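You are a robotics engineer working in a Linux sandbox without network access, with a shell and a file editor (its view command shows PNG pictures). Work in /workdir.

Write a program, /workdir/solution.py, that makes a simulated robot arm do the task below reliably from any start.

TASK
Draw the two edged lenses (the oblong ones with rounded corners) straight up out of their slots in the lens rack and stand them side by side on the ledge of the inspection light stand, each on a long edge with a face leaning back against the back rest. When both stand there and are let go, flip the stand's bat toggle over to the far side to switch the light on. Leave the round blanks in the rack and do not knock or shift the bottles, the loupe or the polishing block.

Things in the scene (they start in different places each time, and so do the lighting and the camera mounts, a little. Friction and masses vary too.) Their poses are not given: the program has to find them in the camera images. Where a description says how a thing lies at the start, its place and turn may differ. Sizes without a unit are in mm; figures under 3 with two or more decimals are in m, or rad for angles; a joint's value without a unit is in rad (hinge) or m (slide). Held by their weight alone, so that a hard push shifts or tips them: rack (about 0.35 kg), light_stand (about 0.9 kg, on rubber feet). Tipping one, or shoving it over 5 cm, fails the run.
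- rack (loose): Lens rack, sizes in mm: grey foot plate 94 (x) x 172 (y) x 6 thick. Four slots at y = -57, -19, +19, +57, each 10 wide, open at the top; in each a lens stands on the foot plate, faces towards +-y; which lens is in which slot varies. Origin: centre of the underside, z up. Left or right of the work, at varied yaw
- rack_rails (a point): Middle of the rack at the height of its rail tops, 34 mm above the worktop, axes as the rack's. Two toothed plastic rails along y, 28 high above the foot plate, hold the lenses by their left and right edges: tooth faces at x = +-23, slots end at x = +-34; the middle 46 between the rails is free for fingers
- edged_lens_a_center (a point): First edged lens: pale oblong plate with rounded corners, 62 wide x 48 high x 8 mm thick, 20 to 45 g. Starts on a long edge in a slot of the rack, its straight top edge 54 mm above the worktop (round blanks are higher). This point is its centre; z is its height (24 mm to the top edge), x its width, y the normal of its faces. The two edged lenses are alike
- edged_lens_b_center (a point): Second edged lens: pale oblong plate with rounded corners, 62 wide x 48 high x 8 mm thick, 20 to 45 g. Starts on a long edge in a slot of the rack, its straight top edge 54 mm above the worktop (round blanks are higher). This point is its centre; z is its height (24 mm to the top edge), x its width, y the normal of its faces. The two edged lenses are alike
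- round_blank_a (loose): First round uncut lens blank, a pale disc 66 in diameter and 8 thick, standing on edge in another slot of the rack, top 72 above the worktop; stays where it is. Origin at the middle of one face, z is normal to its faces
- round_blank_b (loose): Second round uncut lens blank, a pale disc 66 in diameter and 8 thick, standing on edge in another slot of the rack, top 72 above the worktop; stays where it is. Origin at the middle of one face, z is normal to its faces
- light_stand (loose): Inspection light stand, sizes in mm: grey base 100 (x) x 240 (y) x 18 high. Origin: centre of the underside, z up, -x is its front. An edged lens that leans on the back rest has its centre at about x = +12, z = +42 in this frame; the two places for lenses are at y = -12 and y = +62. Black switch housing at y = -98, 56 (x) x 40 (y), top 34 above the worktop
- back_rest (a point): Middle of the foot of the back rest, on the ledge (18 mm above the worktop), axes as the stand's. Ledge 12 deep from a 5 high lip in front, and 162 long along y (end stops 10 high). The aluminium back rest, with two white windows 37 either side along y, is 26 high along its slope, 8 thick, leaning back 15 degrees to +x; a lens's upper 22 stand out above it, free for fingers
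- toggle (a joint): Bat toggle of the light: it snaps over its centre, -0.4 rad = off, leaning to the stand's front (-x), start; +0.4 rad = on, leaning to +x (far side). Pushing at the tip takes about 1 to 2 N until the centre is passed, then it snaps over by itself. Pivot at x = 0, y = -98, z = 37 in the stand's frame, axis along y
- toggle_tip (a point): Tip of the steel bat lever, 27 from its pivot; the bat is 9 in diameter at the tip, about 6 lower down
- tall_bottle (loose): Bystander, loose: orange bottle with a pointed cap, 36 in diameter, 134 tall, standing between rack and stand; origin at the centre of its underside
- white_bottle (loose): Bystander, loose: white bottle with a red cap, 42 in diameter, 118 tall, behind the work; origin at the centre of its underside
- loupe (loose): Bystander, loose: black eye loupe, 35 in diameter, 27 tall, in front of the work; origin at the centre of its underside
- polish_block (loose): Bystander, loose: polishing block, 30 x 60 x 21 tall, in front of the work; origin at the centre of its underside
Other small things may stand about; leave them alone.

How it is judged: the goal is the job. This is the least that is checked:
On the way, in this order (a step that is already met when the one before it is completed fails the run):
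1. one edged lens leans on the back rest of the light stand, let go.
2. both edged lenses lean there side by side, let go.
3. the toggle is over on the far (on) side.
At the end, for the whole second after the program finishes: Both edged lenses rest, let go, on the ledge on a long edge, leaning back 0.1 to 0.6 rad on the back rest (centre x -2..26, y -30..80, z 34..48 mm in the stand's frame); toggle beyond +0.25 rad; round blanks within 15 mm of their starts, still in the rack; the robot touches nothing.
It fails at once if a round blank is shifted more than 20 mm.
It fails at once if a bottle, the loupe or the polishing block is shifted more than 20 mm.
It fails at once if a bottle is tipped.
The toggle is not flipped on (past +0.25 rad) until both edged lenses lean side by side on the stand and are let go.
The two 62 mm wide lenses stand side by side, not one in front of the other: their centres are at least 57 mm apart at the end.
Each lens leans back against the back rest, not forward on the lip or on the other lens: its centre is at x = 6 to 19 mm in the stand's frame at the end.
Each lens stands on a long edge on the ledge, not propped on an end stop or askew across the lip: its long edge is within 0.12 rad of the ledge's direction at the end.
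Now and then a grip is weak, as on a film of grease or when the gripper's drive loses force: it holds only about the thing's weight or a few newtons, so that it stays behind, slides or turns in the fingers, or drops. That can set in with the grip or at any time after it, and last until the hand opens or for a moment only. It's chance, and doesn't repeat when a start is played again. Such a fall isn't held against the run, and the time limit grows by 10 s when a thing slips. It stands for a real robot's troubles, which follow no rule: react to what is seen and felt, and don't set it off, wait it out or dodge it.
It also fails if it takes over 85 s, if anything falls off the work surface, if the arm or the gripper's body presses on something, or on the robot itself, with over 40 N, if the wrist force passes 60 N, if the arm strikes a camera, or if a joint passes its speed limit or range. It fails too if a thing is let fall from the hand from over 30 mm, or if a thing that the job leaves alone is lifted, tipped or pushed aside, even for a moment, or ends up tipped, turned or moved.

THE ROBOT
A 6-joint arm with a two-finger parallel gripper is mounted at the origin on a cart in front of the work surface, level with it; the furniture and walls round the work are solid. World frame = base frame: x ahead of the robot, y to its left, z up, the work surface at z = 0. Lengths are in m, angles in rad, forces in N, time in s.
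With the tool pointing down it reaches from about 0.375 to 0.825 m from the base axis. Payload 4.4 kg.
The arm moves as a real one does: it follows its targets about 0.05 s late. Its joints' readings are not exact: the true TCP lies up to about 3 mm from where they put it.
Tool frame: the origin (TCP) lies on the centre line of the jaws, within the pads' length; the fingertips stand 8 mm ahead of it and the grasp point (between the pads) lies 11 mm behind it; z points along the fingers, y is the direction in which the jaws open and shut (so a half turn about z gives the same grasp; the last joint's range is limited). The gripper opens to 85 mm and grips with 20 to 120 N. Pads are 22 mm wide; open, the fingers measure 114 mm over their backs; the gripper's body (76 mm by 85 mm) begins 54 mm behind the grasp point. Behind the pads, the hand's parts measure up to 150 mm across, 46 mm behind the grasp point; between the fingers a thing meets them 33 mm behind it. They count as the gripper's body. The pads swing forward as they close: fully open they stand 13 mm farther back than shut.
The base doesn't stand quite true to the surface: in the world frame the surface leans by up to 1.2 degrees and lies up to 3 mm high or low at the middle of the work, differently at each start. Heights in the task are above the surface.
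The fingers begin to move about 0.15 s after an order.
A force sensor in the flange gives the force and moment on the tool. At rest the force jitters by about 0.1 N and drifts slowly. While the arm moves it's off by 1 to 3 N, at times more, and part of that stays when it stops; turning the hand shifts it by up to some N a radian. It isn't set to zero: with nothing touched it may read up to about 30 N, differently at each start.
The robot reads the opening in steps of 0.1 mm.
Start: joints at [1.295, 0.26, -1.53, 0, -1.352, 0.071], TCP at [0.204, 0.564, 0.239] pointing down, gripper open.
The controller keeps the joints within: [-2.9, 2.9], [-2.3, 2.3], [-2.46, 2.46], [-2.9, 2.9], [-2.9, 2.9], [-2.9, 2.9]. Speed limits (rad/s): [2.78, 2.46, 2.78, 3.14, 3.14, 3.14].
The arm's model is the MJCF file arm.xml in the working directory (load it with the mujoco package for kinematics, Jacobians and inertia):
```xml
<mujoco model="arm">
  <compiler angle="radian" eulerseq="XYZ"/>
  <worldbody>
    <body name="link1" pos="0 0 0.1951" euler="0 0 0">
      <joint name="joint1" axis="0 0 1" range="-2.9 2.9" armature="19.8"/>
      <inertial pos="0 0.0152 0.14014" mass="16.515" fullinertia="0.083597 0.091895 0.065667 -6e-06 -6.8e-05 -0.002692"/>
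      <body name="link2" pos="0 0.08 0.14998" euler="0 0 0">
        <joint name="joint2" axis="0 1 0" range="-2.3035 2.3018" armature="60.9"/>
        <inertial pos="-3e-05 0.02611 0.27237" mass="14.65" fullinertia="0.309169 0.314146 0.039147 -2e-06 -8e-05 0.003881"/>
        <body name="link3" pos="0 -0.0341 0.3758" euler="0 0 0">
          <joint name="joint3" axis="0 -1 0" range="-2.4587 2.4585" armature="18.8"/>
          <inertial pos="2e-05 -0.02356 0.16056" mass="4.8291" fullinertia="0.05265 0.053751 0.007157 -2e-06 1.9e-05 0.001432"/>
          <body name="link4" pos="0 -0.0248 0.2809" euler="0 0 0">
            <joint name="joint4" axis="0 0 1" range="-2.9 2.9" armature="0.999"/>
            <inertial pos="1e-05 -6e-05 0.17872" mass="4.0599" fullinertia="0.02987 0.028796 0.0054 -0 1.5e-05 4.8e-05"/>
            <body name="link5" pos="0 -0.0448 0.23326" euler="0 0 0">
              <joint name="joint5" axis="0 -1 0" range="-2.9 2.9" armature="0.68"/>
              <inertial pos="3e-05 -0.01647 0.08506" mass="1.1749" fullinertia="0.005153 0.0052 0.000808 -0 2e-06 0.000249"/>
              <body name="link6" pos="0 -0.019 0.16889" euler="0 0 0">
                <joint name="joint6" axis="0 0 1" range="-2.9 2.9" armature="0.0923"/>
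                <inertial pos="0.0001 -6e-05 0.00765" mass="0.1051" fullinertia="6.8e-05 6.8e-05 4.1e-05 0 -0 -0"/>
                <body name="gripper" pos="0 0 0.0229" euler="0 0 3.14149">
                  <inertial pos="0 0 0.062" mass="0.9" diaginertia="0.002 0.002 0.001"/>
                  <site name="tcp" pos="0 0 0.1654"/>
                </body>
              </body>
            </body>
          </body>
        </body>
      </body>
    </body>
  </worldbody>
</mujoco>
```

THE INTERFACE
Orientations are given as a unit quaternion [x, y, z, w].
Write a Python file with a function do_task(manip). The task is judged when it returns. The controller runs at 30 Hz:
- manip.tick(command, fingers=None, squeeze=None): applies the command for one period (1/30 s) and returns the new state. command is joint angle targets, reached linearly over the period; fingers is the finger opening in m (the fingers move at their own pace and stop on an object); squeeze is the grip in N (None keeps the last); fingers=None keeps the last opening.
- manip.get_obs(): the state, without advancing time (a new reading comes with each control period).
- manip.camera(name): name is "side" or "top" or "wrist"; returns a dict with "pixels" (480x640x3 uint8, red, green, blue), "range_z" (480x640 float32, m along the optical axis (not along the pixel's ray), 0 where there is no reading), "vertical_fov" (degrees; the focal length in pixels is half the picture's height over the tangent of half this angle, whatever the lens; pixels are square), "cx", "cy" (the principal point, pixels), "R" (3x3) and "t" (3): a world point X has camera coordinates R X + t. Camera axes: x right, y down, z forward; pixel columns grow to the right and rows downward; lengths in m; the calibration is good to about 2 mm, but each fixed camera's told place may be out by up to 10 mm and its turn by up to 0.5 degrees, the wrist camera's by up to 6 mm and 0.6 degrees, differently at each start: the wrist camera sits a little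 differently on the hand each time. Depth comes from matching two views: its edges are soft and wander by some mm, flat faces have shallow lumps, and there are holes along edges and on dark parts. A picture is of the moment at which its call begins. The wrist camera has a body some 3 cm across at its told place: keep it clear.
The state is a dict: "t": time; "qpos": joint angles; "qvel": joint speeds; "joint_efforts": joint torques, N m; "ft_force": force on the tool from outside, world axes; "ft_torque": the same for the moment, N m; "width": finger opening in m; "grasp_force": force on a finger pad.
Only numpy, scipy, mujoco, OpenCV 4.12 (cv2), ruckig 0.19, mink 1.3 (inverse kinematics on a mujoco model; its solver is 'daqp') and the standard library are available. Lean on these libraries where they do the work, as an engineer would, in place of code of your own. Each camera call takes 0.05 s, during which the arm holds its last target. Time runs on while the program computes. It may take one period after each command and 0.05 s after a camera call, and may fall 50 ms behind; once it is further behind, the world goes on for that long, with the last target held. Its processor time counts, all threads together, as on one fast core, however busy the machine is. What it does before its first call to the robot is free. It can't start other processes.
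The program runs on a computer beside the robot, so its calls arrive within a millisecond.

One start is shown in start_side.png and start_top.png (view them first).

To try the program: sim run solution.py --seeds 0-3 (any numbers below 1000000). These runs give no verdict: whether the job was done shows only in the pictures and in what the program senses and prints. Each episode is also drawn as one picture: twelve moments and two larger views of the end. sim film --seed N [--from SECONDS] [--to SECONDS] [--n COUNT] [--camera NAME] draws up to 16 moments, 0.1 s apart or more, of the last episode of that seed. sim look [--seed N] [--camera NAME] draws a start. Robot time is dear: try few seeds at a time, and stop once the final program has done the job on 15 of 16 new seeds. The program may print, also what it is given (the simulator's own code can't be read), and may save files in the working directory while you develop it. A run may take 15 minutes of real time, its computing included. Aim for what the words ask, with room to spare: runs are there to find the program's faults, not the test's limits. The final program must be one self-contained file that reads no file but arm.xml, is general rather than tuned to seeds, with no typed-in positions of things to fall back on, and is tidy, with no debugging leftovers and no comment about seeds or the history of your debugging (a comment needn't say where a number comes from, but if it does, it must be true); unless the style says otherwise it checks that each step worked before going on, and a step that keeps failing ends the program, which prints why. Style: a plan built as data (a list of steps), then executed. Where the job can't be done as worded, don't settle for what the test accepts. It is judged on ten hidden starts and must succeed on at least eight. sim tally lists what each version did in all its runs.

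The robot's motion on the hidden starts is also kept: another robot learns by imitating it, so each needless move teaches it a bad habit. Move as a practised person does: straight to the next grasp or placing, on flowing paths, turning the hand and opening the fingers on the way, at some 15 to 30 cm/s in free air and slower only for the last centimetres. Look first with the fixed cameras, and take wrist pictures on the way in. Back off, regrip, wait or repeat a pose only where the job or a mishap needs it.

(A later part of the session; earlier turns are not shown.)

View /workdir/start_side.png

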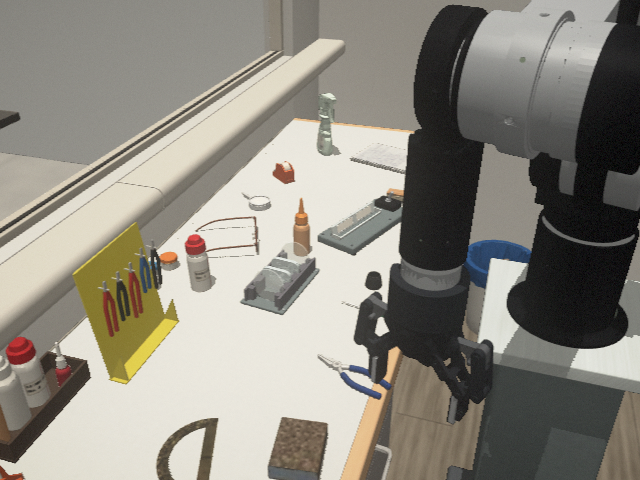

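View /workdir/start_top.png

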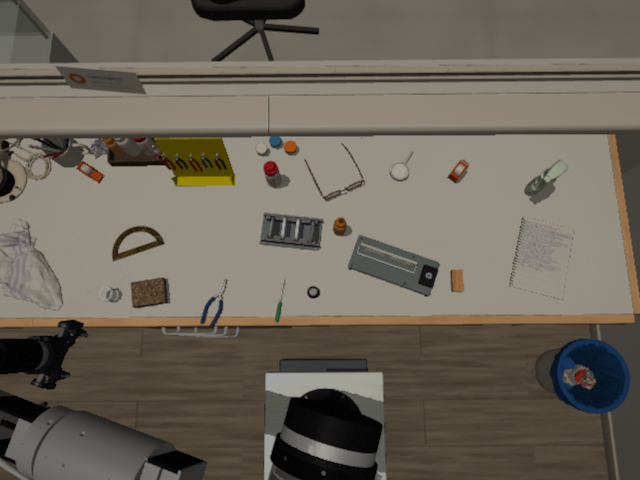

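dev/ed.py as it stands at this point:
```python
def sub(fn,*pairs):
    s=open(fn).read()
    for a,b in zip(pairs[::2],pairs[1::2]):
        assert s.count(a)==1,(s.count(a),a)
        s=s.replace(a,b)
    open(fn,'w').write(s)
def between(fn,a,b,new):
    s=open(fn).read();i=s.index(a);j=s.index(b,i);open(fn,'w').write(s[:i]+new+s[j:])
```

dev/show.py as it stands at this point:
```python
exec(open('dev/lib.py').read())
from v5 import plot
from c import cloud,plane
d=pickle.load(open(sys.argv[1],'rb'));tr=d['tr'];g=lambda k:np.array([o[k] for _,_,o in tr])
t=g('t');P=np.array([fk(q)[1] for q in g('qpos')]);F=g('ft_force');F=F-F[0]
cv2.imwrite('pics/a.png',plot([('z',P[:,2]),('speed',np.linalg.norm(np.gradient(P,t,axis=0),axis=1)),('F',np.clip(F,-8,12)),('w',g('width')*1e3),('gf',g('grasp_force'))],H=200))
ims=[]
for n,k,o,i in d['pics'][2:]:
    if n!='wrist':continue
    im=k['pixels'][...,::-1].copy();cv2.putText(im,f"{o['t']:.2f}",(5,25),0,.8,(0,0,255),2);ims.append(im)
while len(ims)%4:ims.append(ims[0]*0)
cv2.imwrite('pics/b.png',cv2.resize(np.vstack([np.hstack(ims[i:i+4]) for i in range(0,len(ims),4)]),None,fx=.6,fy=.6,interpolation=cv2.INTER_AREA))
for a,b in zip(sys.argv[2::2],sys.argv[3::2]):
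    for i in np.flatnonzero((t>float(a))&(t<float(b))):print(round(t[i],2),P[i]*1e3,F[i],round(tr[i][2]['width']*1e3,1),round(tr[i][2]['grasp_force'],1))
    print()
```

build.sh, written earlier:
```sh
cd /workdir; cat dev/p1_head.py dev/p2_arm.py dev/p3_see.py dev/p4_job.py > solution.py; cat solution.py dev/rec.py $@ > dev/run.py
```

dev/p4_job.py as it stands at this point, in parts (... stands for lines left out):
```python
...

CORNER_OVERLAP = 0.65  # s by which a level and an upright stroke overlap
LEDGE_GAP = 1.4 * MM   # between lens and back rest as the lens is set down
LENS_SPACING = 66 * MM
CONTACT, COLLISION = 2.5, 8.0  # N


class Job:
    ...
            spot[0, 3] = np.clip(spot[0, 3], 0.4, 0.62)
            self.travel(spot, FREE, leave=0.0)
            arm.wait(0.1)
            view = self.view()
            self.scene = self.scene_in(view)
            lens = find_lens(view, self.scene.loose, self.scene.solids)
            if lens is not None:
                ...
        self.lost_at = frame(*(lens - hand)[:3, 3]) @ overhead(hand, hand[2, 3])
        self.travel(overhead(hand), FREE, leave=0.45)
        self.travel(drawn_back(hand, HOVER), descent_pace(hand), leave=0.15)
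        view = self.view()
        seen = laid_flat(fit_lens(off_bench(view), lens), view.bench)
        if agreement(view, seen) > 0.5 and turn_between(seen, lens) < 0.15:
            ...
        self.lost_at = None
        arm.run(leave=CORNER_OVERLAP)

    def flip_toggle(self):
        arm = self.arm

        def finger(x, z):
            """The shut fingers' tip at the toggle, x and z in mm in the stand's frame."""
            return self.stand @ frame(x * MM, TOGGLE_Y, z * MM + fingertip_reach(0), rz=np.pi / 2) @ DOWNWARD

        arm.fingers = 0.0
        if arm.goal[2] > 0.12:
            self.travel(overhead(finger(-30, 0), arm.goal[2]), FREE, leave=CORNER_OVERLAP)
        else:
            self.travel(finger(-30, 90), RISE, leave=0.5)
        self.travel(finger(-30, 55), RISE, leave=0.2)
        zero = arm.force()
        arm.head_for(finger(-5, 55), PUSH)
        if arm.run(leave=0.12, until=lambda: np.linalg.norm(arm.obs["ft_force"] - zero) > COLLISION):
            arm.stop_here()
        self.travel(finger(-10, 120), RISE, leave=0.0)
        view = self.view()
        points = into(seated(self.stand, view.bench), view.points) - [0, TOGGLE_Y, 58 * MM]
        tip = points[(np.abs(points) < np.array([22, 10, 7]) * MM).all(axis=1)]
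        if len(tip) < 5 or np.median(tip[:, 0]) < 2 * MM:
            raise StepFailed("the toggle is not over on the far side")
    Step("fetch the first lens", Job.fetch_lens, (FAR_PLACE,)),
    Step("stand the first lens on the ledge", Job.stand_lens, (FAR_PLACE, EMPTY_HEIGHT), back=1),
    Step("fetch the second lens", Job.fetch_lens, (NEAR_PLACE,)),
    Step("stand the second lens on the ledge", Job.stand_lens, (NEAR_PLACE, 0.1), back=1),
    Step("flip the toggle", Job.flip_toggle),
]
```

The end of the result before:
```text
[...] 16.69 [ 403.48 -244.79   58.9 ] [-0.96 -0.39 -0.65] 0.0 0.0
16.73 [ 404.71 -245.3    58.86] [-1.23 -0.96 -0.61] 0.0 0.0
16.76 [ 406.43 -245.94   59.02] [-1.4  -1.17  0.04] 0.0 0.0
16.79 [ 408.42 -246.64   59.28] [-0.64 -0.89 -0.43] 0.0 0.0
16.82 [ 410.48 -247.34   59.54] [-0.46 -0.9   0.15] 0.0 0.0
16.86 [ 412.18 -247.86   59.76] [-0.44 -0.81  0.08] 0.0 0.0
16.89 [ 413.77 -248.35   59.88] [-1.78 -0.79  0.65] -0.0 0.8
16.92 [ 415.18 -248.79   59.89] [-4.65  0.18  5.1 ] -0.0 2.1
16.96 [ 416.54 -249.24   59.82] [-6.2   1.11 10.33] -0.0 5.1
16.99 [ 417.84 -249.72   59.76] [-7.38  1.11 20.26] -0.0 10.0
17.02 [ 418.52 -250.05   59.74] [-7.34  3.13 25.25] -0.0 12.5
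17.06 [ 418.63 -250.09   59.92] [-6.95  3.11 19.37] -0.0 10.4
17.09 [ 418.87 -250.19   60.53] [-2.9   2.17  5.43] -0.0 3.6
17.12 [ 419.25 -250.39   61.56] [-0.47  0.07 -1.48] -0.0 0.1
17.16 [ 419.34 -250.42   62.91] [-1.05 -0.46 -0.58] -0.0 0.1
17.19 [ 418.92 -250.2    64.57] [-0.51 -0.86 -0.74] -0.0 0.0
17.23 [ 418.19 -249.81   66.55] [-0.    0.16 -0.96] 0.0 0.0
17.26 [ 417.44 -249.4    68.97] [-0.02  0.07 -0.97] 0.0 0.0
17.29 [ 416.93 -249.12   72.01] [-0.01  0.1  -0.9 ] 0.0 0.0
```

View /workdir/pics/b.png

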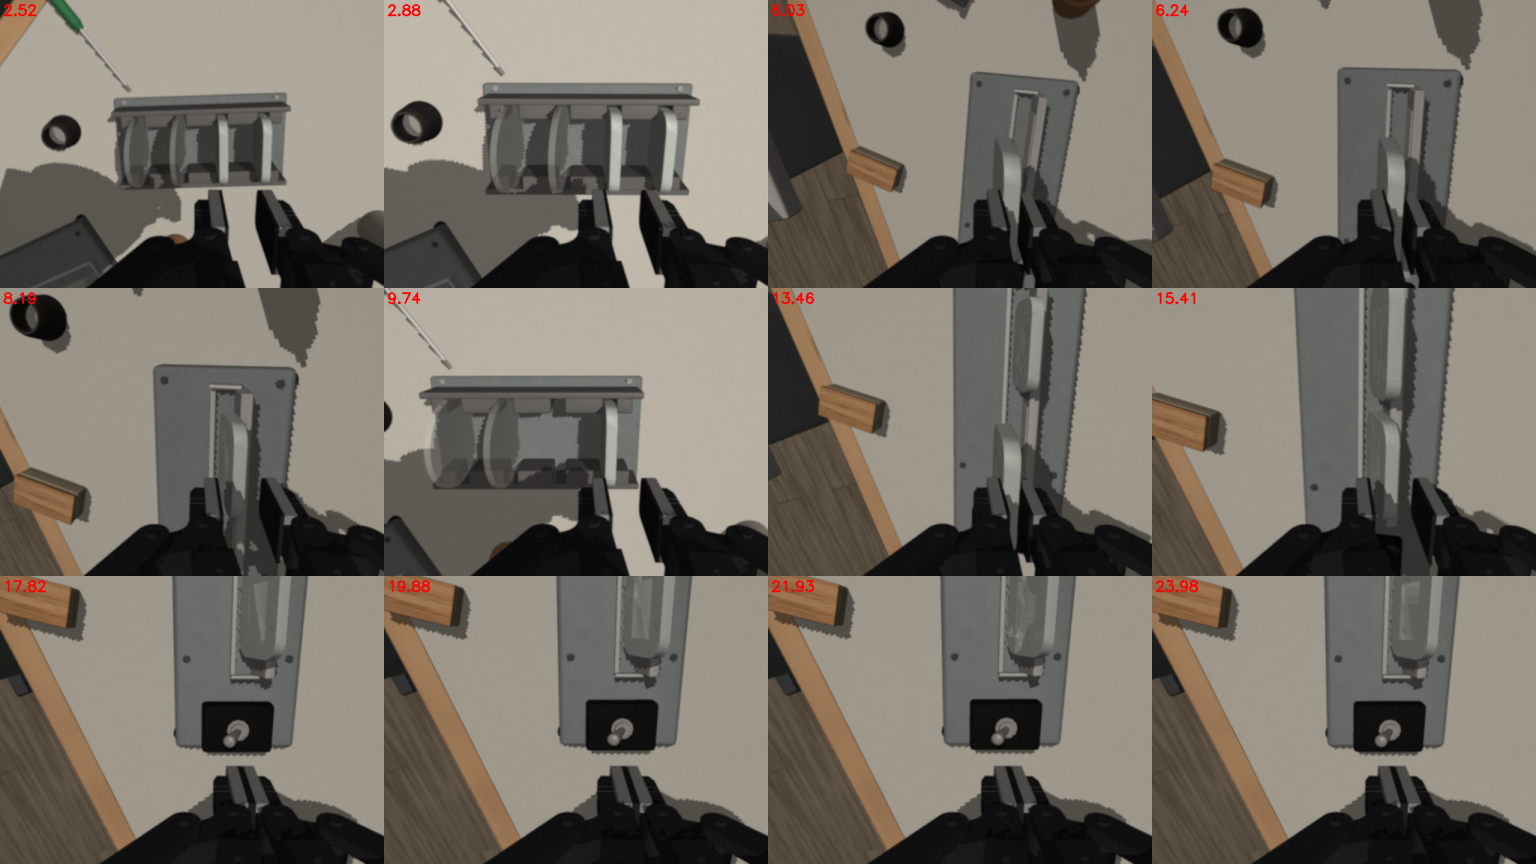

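```bash
cd /workdir; python - <<'E'
import sys;sys.path.insert(0,'dev')
from ed import *
f='dev/p4_job.py'
between(f,'    def flip_toggle','        view = self.view()\n        points = into(seated','''    def flip_toggle(self):
        """Straddle the bat and push it with the flat of the near pad, rising as its tip does."""
        arm = self.arm

        def pad(x, z):
            """The hand with the tip of the near pad's face at x and z, in mm in the stand's frame."""
            place = x * MM + TOGGLE_OPENING / 2, TOGGLE_Y, z * MM + fingertip_reach(TOGGLE_OPENING)
            return self.stand @ frame(*place, rz=np.pi / 2) @ DOWNWARD

        arm.fingers = TOGGLE_OPENING
        if arm.goal[2] > 0.15:
            self.travel(overhead(pad(-19, 0), arm.goal[2]), FREE, leave=CORNER_OVERLAP)
        else:
            self.travel(pad(-19, 92), RISE, leave=0.5)
        self.travel(pad(-19, 47), RISE, leave=0.22)
        zero = arm.force()
        arm.head_for(pad(0, 54), PUSH)
        if arm.run(leave=0.2, until=lambda: np.linalg.norm(arm.obs["ft_force"] - zero) > COLLISION):
            arm.stop_here()
        self.travel(pad(0, 120), RISE, leave=0.0)
''')
sub(f,'LENS_SPACING = 66 * MM\n','LENS_SPACING = 66 * MM\nTOGGLE_OPENING = 28 * MM\n','(NEAR_PLACE, 0.1)','(NEAR_PLACE, 0.1)')
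E
cat > dev/x_drop.py <<'E'
# fault injection: open the fingers for a moment, DELAY seconds after grip number GRIP
import random as _rn
_S = {'n': 0, 'held': False, 't0': None, 'done': False}
def _inject(s, f):
    j = _J[0]; t = s.o['t']
    if 'k' not in _S:
        _rn.seed(int(abs(j.rack[0, 3] * 1e6)) + SALT); _S['k'] = _rn.choice((1, 2)); _S['d'] = _rn.uniform(*SPAN); print('  inject', _S['k'], round(_S['d'], 2))
    if j.held is not None and not _S['held']:
        _S['n'] += 1
        if _S['n'] == _S['k']: _S['t0'] = t + _S['d']
    _S['held'] = j.held is not None
    if _S['t0'] and _S['t0'] <= t < _S['t0'] + .2 and j.held is not None: return .0095
    return f
E
echo "SALT=0; SPAN=(0.9,1.9)" > dev/x_par.py; sh dev/build.sh dev/x_drop.py dev/x_par.py; sim run dev/run.py --seeds 4-6
```

```text
seed 4: ran (45.16 s, 2.94 s of it while the program computed)
  peaks (forces smoothed over 0.04 s; joint_speed as a share of its limit): {'wrist_N': 31.97, 'joint_speed': 0.56}
  printed:
      inject 2 1.19
      [10.29] lower_to_touch 0.4 mm
      [10.99] leans_well True [12.43 62.6  42.15] lean 0.33 skew 0.006
    16.5 s, stand the second lens on the ledge: the lens slipped out of the fingers
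      [17.52] find_lens [459.94  78.71   6.77] n [ 0.01 -0.    1.  ] x [-0.41 -0.91  0.  ] 0.98
      [17.52] leans_well False [-141.15  310.36    2.78] lean 1.57 skew 0.170
      [17.52] take span 62 open 74 [ 0.46  0.08  0.01  0.01 -0.01  2.71]
      [26.31] lower_to_touch 1.0 mm
      [28.98] find_lens [458.57  79.39   6.9 ] n [ 0.01 -0.    1.  ] x [ 0.85  0.53 -0.01] 0.95
      [28.98] leans_well False [-142.65  310.67    2.87] lean 1.57 skew 0.757
      [28.98] take span 62 open 74 [0.46 0.08 0.01 0.01 0.83 2.13]
      [39.71] lower_to_touch 0.7 mm
      [40.44] leans_well True [ 12.75 -11.06  41.93] lean 0.35 skew 0.013
    Both lenses stand on the ledge and the light is on.
      stalls [(np.float64(17.5), np.float64(1.25)), (np.float64(29.0), np.float64(1.52))] weak [15.36 16.23] 11.48114874958992
      data/run_15569_1816.pkl
seed 5: ran (23.32 s, 3.99 s of it while the program computed)
  peaks (forces smoothed over 0.04 s; joint_speed as a share of its limit): {'wrist_N': 8.37, 'joint_speed': 0.24}
  printed:
      inject 2 1.3
      [10.19] lower_to_touch 0.8 mm
      [10.89] leans_well True [12.08 62.44 42.32] lean 0.32 skew 0.011
    16.5 s, stand the second lens on the ledge: the lens slipped out of the fingers
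      [17.52] find_lens [616.82  32.97   2.98] n [ 0.   -0.03  1.  ] x [-0.17 -0.99 -0.03] 0.97
      [17.52] leans_well False [ 188.25 -248.94    3.99] lean -1.57 skew 0.200
    17.5 s, fetch the second lens: the lens lies where no grasp is free
      [18.76] find_lens [617.19  32.93   2.91] n [ 0.01 -0.02  1.  ] x [-0.2  -0.98 -0.02] 0.95
      [18.76] leans_well False [ 188.61 -248.85    3.98] lean -1.57 skew 0.164
    18.8 s, fetch the second lens: the lens lies where no grasp is free
      [19.83] find_lens [616.76  33.91   3.05] n [ 0.01 -0.02  1.  ] x [-0.16 -0.99 -0.02] 0.98
      [19.83] leans_well False [ 187.85 -248.09    3.99] lean -1.57 skew 0.211
    19.8 s, fetch the second lens: the lens lies where no grasp is free
      [20.88] find_lens [616.99  33.89   2.83] n [ 0.01 -0.01  1.  ] x [-0.18 -0.98 -0.01] 0.98
      [20.88] leans_well False [ 188.07 -248.03    3.99] lean -1.57 skew 0.190
    20.9 s, fetch the second lens: the lens lies where no grasp is free
    Giving up: could not fetch the second lens.
      stalls [(np.float64(17.5), np.float64(1.05)), (np.float64(18.8), np.float64(0.89)), (np.float64(19.8), np.float64(0.87))] weak None 
      data/run_15486_1817.pkl
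seed 6: ran (27.01 s, 4.33 s of it while the program computed)
  peaks (forces smoothed over 0.04 s; joint_speed as a share of its limit): {'wrist_N': 21.97, 'joint_speed': 0.66}
  printed:
      inject 2 1.82
    4.6 s, fetch the first lens: the lens slipped out of the fingers
    8.1 s, stand the first lens on the ledge: the lens slipped out of the fingers
      [8.95] find_lens None
      [10.19] find_lens None
      [11.59] find_lens [ 724.37 -223.8    11.08] n [ 0.03 -0.01  1.  ] x [-0.96  0.28  0.03] 0.68
      [11.59] leans_well False [232.97  60.7   11.94] lean 1.57 skew 1.426
    11.6 s, fetch the first lens: the lens lies where no grasp is free
      [14.32] find_lens None
      [15.60] find_lens [ 317.36 -131.34   24.33] n [ 0.   -0.01  1.  ] x [0.27 0.96 0.01] 0.86
      [15.60] leans_well False [-182.86   98.23   17.07] lean 1.56 skew 0.138
    15.6 s, fetch the first lens: the lens lies where no grasp is free
      [18.02] find_lens None
      [19.32] find_lens [ 316.74 -133.11   24.48] n [ 0.02 -0.01  1.  ] x [0.28 0.96 0.01] 0.85
      [19.32] leans_well False [-182.89   97.15   17.16] lean -1.57 skew 0.155
      [19.32] take span 62 open 74 [ 0.31 -0.13  0.03  0.01  0.86 -0.28]
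    25.3 s, fetch the first lens: the fingers did not close on the lens
    Giving up: could not fetch the first lens.
      stalls [(np.float64(9.0), np.float64(0.06)), (np.float64(10.2), np.float64(0.08)), (np.float64(11.6), np.float64(1.44)), (np.float64(14.3), np.float64(0.1)), (np.float64(15.6), np.float64(1.24)), (np.float64(18.0), np.float64(0.11)), (np.float64(19.3), np.float64(1.19))] weak [4.4 4.5] 2.880094237625599
      data/run_15533_1818.pkl
seed 4 drawn, picture: /workdir/pics/film_21_4.png
seed 5 drawn, picture: /workdir/pics/film_21_5.png
seed 6 drawn, picture: /workdir/pics/film_21_6.png
3 run
```

View /workdir/pics/film_21_4.png

```bash
cd /workdir; python dev/show.py data/run_15533_1818.pkl 4.1 5.0 6.0 8.2; cp pics/b.png pics/c.png;  python dev/show.py data/run_15486_1817.pkl
```

View /workdir/pics/c.png

View /workdir/pics/b.png

View /workdir/pics/film_21_6.png

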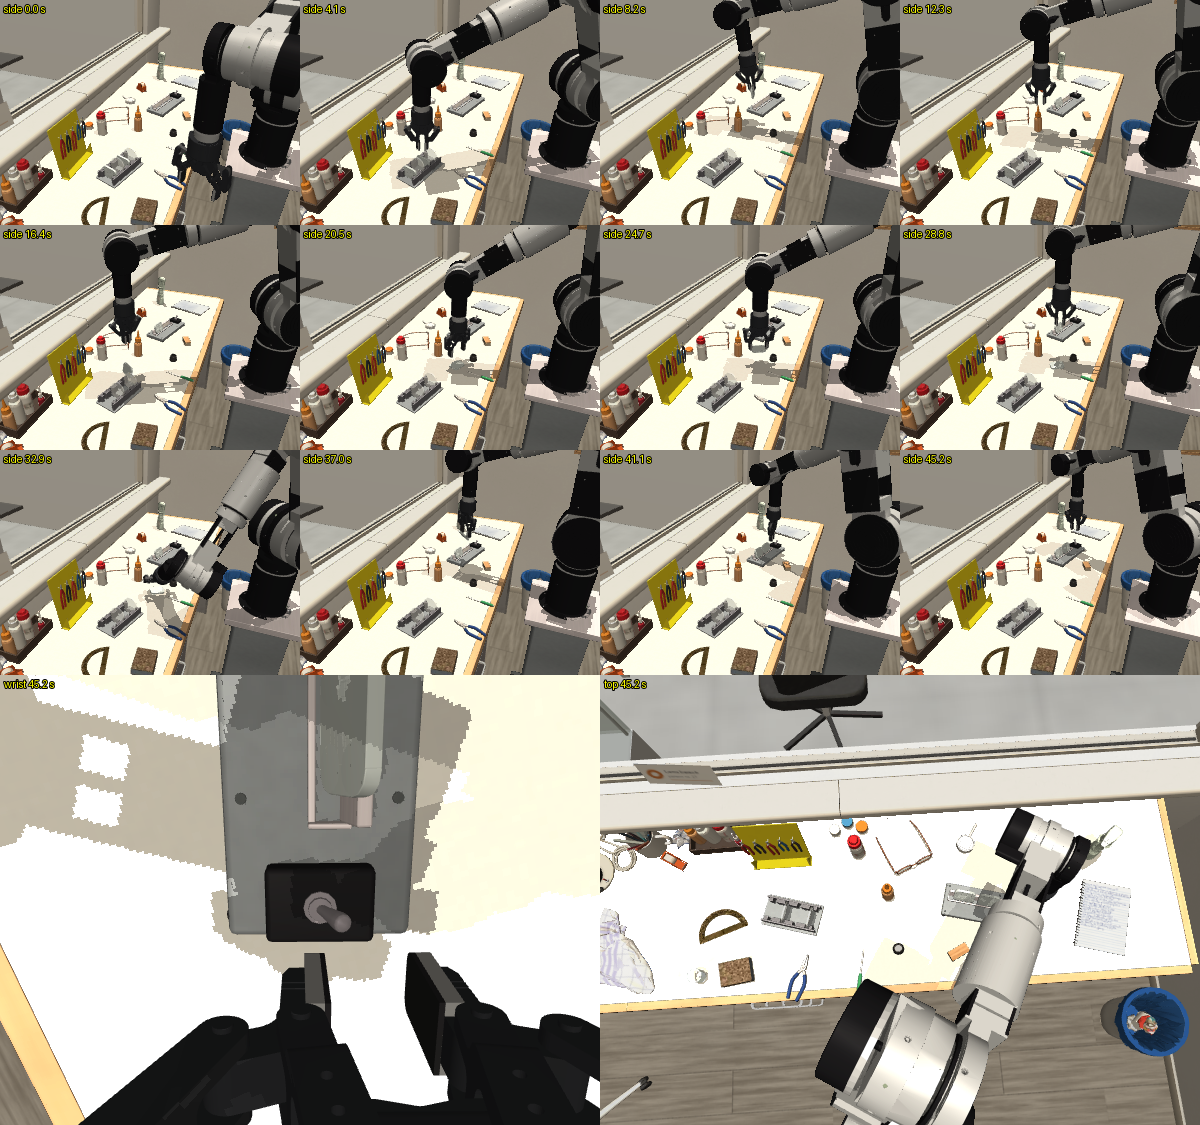

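```text
4.13 [602.31 213.13  48.26] [ 2.67 -2.97  3.02] 7.2 25.6
4.17 [602.31 213.13  48.26] [ 2.53 -2.74  2.84] 7.2 25.6
4.2 [602.31 213.13  48.27] [ 3.04 -2.76  1.  ] 7.2 25.5
4.23 [602.39 213.16  48.48] [ 2.66 -2.62 -0.96] 7.2 25.2
4.27 [602.38 213.17  49.08] [ 2.74 -2.22 -0.41] 7.2 25.1
4.3 [601.94 212.98  50.15] [ 2.18 -2.25 -0.74] 7.2 25.1
4.33 [601.61 212.85  51.84] [ 2.46 -2.52 -0.7 ] 7.8 9.8
4.37 [601.55 212.83  54.21] [ 2.93 -1.79 -1.42] 7.9 4.9
4.4 [601.67 212.89  57.25] [ 2.92 -1.72 -1.65] 7.9 4.6
4.43 [601.85 212.98  60.93] [ 2.49 -2.05 -0.72] 7.9 4.1
4.47 [602.05 213.08  65.2 ] [ 2.38 -2.9  -1.38] 7.9 3.7
4.5 [602.21 213.16  70.01] [ 2.67 -3.71 -1.06] 7.9 2.9
4.53 [602.34 213.23  75.33] [ 1.39 -2.92 -0.59] 7.1 0.0
4.57 [602.4  213.27  81.09] [ 2.77 -3.13  0.02] 1.9 0.0
4.6 [602.4  213.3   87.15] [ 2.02 -3.56  0.31] 0.1 0.0
4.63 [602.25 213.25  93.05] [ 2.28 -2.56  0.98] 0.0 0.0
4.72 [602.16 213.24 102.66] [ 3.   -2.27  1.68] 0.0 0.0
4.75 [602.37 213.33 103.44] [ 2.73 -2.85  0.71] 3.5 0.0
4.78 [601.87 213.12 102.98] [ 2.58 -2.93  0.36] 8.4 0.0
4.82 [601.22 212.85 101.79] [ 2.57 -2.4   0.99] 13.2 0.0
4.85 [601.02 212.75  99.91] [ 2.69 -2.41  0.32] 17.4 0.0
4.88 [600.79 212.64  97.64] [ 2.98 -2.11 -0.25] 17.9 0.0
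4.92 [600.38 212.46  95.24] [ 3.02 -2.55 -0.26] 18.0 0.0
4.95 [599.84 212.4   92.83] [ 2.29 -2.63  0.09] 18.0 0.0
4.98 [599.37 212.46  90.47] [ 2.32 -3.2  -0.65] 18.0 0.0

6.02 [600.46 212.86  48.25] [ 2.4  -3.14 -0.82] 7.4 24.5
6.05 [600.68 212.95  48.78] [ 2.9  -2.49 -0.48] 7.4 24.5
6.08 [600.51 212.88  49.73] [ 2.72 -2.83  0.47] 7.4 24.5
6.12 [599.91 212.64  51.18] [ 1.84 -3.15 -0.78] 7.4 24.5
6.15 [599.45 212.45  53.28] [ 2.25 -2.51 -1.29] 7.4 24.5
6.18 [599.3  212.4   56.12] [ 2.42 -2.79 -1.34] 7.4 24.5
6.22 [599.36 212.44  59.69] [ 2.05 -2.26 -0.17] 7.4 24.5
6.25 [599.48 212.5   63.95] [ 2.16 -2.15  0.34] 7.4 24.5
6.28 [599.66 212.59  68.84] [ 2.41 -2.74  0.58] 7.4 24.5
6.32 [599.89 212.71  74.31] [ 2.66 -2.   -1.38] 7.4 24.5
6.35 [600.1  212.83  80.25] [ 2.01 -1.92 -0.48] 7.4 24.5
6.38 [600.24 212.91  86.54] [ 2.02 -2.05 -0.21] 7.4 24.5
6.42 [600.35 212.97  93.04] [ 2.48 -2.16  0.02] 7.4 24.5
6.45 [600.36 213.    99.59] [ 1.99 -3.14 -1.09] 7.4 24.5
6.48 [600.32 213.   106.17] [ 2.33 -1.81 -1.6 ] 7.4 24.5
6.52 [600.24 212.99 112.75] [ 1.66 -2.51 -1.36] 7.4 24.5
6.55 [600.16 212.98 119.32] [ 2.13 -3.68 -0.24] 7.4 24.5
6.58 [600.07 212.96 125.91] [ 2.54 -3.42 -1.04] 7.4 24.5
6.62 [599.92 212.92 132.53] [ 2.52 -4.24 -1.75] 7.4 24.5
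6.65 [599.73 212.68 139.17] [ 1.21 -2.55 -1.57] 7.4 24.5
6.68 [599.51 211.96 145.8 ] [ 3.24 -1.97 -0.9 ] 7.4 24.5
6.72 [599.24 210.6  152.33] [ 2.92 -1.2  -0.07] 7.4 24.5
6.75 [598.83 208.65 158.6 ] [ 3.11 -0.99 -0.65] 7.4 24.5
6.78 [597.88 206.19 164.16] [ 2.38 -1.51  0.65] 7.4 24.5
6.82 [597.1  203.23 169.6 ] [ 3.09 -1.81  1.11] 7.4 24.5
6.85 [596.48 199.63 174.75] [ 2.48 -1.28  0.51] 7.4 24.5
6.88 [595.75 195.32 179.39] [ 2.82 -2.68 -0.07] 7.4 24.5
6.92 [594.74 190.29 183.37] [ 2.47 -2.48  0.66] 7.4 24.5
6.95 [593.43 184.56 186.66] [ 2.55 -0.89  1.53] 7.4 24.5
6.98 [591.86 178.15 189.31] [ 3.09 -1.6   0.67] 7.4 24.5
7.02 [590.09 171.09 191.35] [ 1.93 -1.35  0.65] 7.4 24.5
7.05 [588.16 163.42 192.8 ] [ 1.53 -0.35  1.17] 7.4 24.5
7.08 [586.13 155.22 193.75] [ 1.11 -1.18  0.72] 7.4 24.5
7.12 [584.04 146.62 194.32] [ 1.5  -0.29  0.46] 7.4 24.5
7.15 [581.91 137.73 194.59] [ 2.16 -2.06  0.18] 7.4 24.5
7.18 [579.76 128.65 194.72] [ 3.33 -1.42 -0.75] 7.4 24.5
7.22 [577.59 119.5  194.75] [ 2.45 -1.55 -1.43] 7.4 24.5
7.25 [575.42 110.31 194.77] [ 1.44 -1.32 -1.87] 7.4 24.5
7.28 [573.23 101.15 194.76] [ 2.33 -1.82  0.05] 7.4 24.5
7.32 [571.05  92.   194.76] [1.45 0.37 1.1 ] 7.4 24.5
7.35 [568.87  82.88 194.77] [ 1.06 -0.67  0.98] 7.4 24.5
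7.38 [566.7   73.78 194.77] [ 1.84 -0.63  0.35] 7.4 24.5
7.42 [564.54  64.7  194.78] [1.62 0.9  0.88] 7.4 24.5
7.45 [562.37  55.62 194.79] [ 1.01 -0.38  0.46] 7.4 24.5
7.48 [560.2   46.55 194.77] [ 2.72 -2.81 -0.87] 7.4 24.5
7.52 [558.02  37.41 194.67] [ 0.65 -1.93 -3.25] 7.4 24.5
7.55 [556.02  28.19 194.9 ] [ 0.52 -1.34 -0.77] 7.4 24.5
7.58 [553.69  19.12 194.86] [ 0.22 -2.37  0.16] 7.4 24.5
7.62 [551.21  10.23 194.7 ] [ 0.94 -1.49 -2.37] 7.4 24.5
7.65 [548.82   1.41 194.59] [ 0.97  0.47 -1.42] 7.4 24.5
7.68 [546.58  -7.75 194.58] [ 1.68  0.37 -0.86] 7.4 24.5
7.72 [544.45 -16.97 194.63] [ 0.72 -0.59  0.94] 7.4 24.5
7.75 [542.38 -26.14 194.7 ] [ 1.02 -0.61 -0.31] 7.4 24.5
7.78 [540.32 -35.21 194.76] [-0.62  0.45 -0.13] 7.4 24.5
7.82 [538.25 -44.28 194.81] [ 0.38 -0.27 -0.45] 7.4 24.5
7.85 [536.15 -53.35 194.82] [0.04 0.07 0.74] 7.4 24.5
7.88 [534.01 -62.44 194.82] [-0.13 -0.26  1.75] 8.6 0.0
7.92 [531.83 -71.52 194.81] [-0.54 -0.35 -0.01] 9.4 0.0
7.95 [529.64 -80.6  194.78] [-0.18 -0.47  0.01] 9.5 0.0
7.98 [527.45 -89.68 194.76] [-0.63 -0.64 -0.62] 9.5 0.0
8.02 [525.26 -98.75 194.74] [ 0.39  0.46 -1.09] 9.5 0.0
8.05 [ 523.06 -107.79  194.68] [-0.15 -0.21 -1.06] 9.5 0.0
8.08 [ 520.88 -116.74  194.48] [-0.68 -1.54 -0.93] 8.1 0.0
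8.12 [ 518.74 -125.49  194.04] [-1.85  0.02  0.52] 3.6 0.0
8.15 [ 516.67 -133.93  193.25] [-1.48  0.39  1.13] 0.4 0.0
8.18 [ 514.58 -142.06  192.35] [-0.78  0.2   0.17] 0.0 0.0
```

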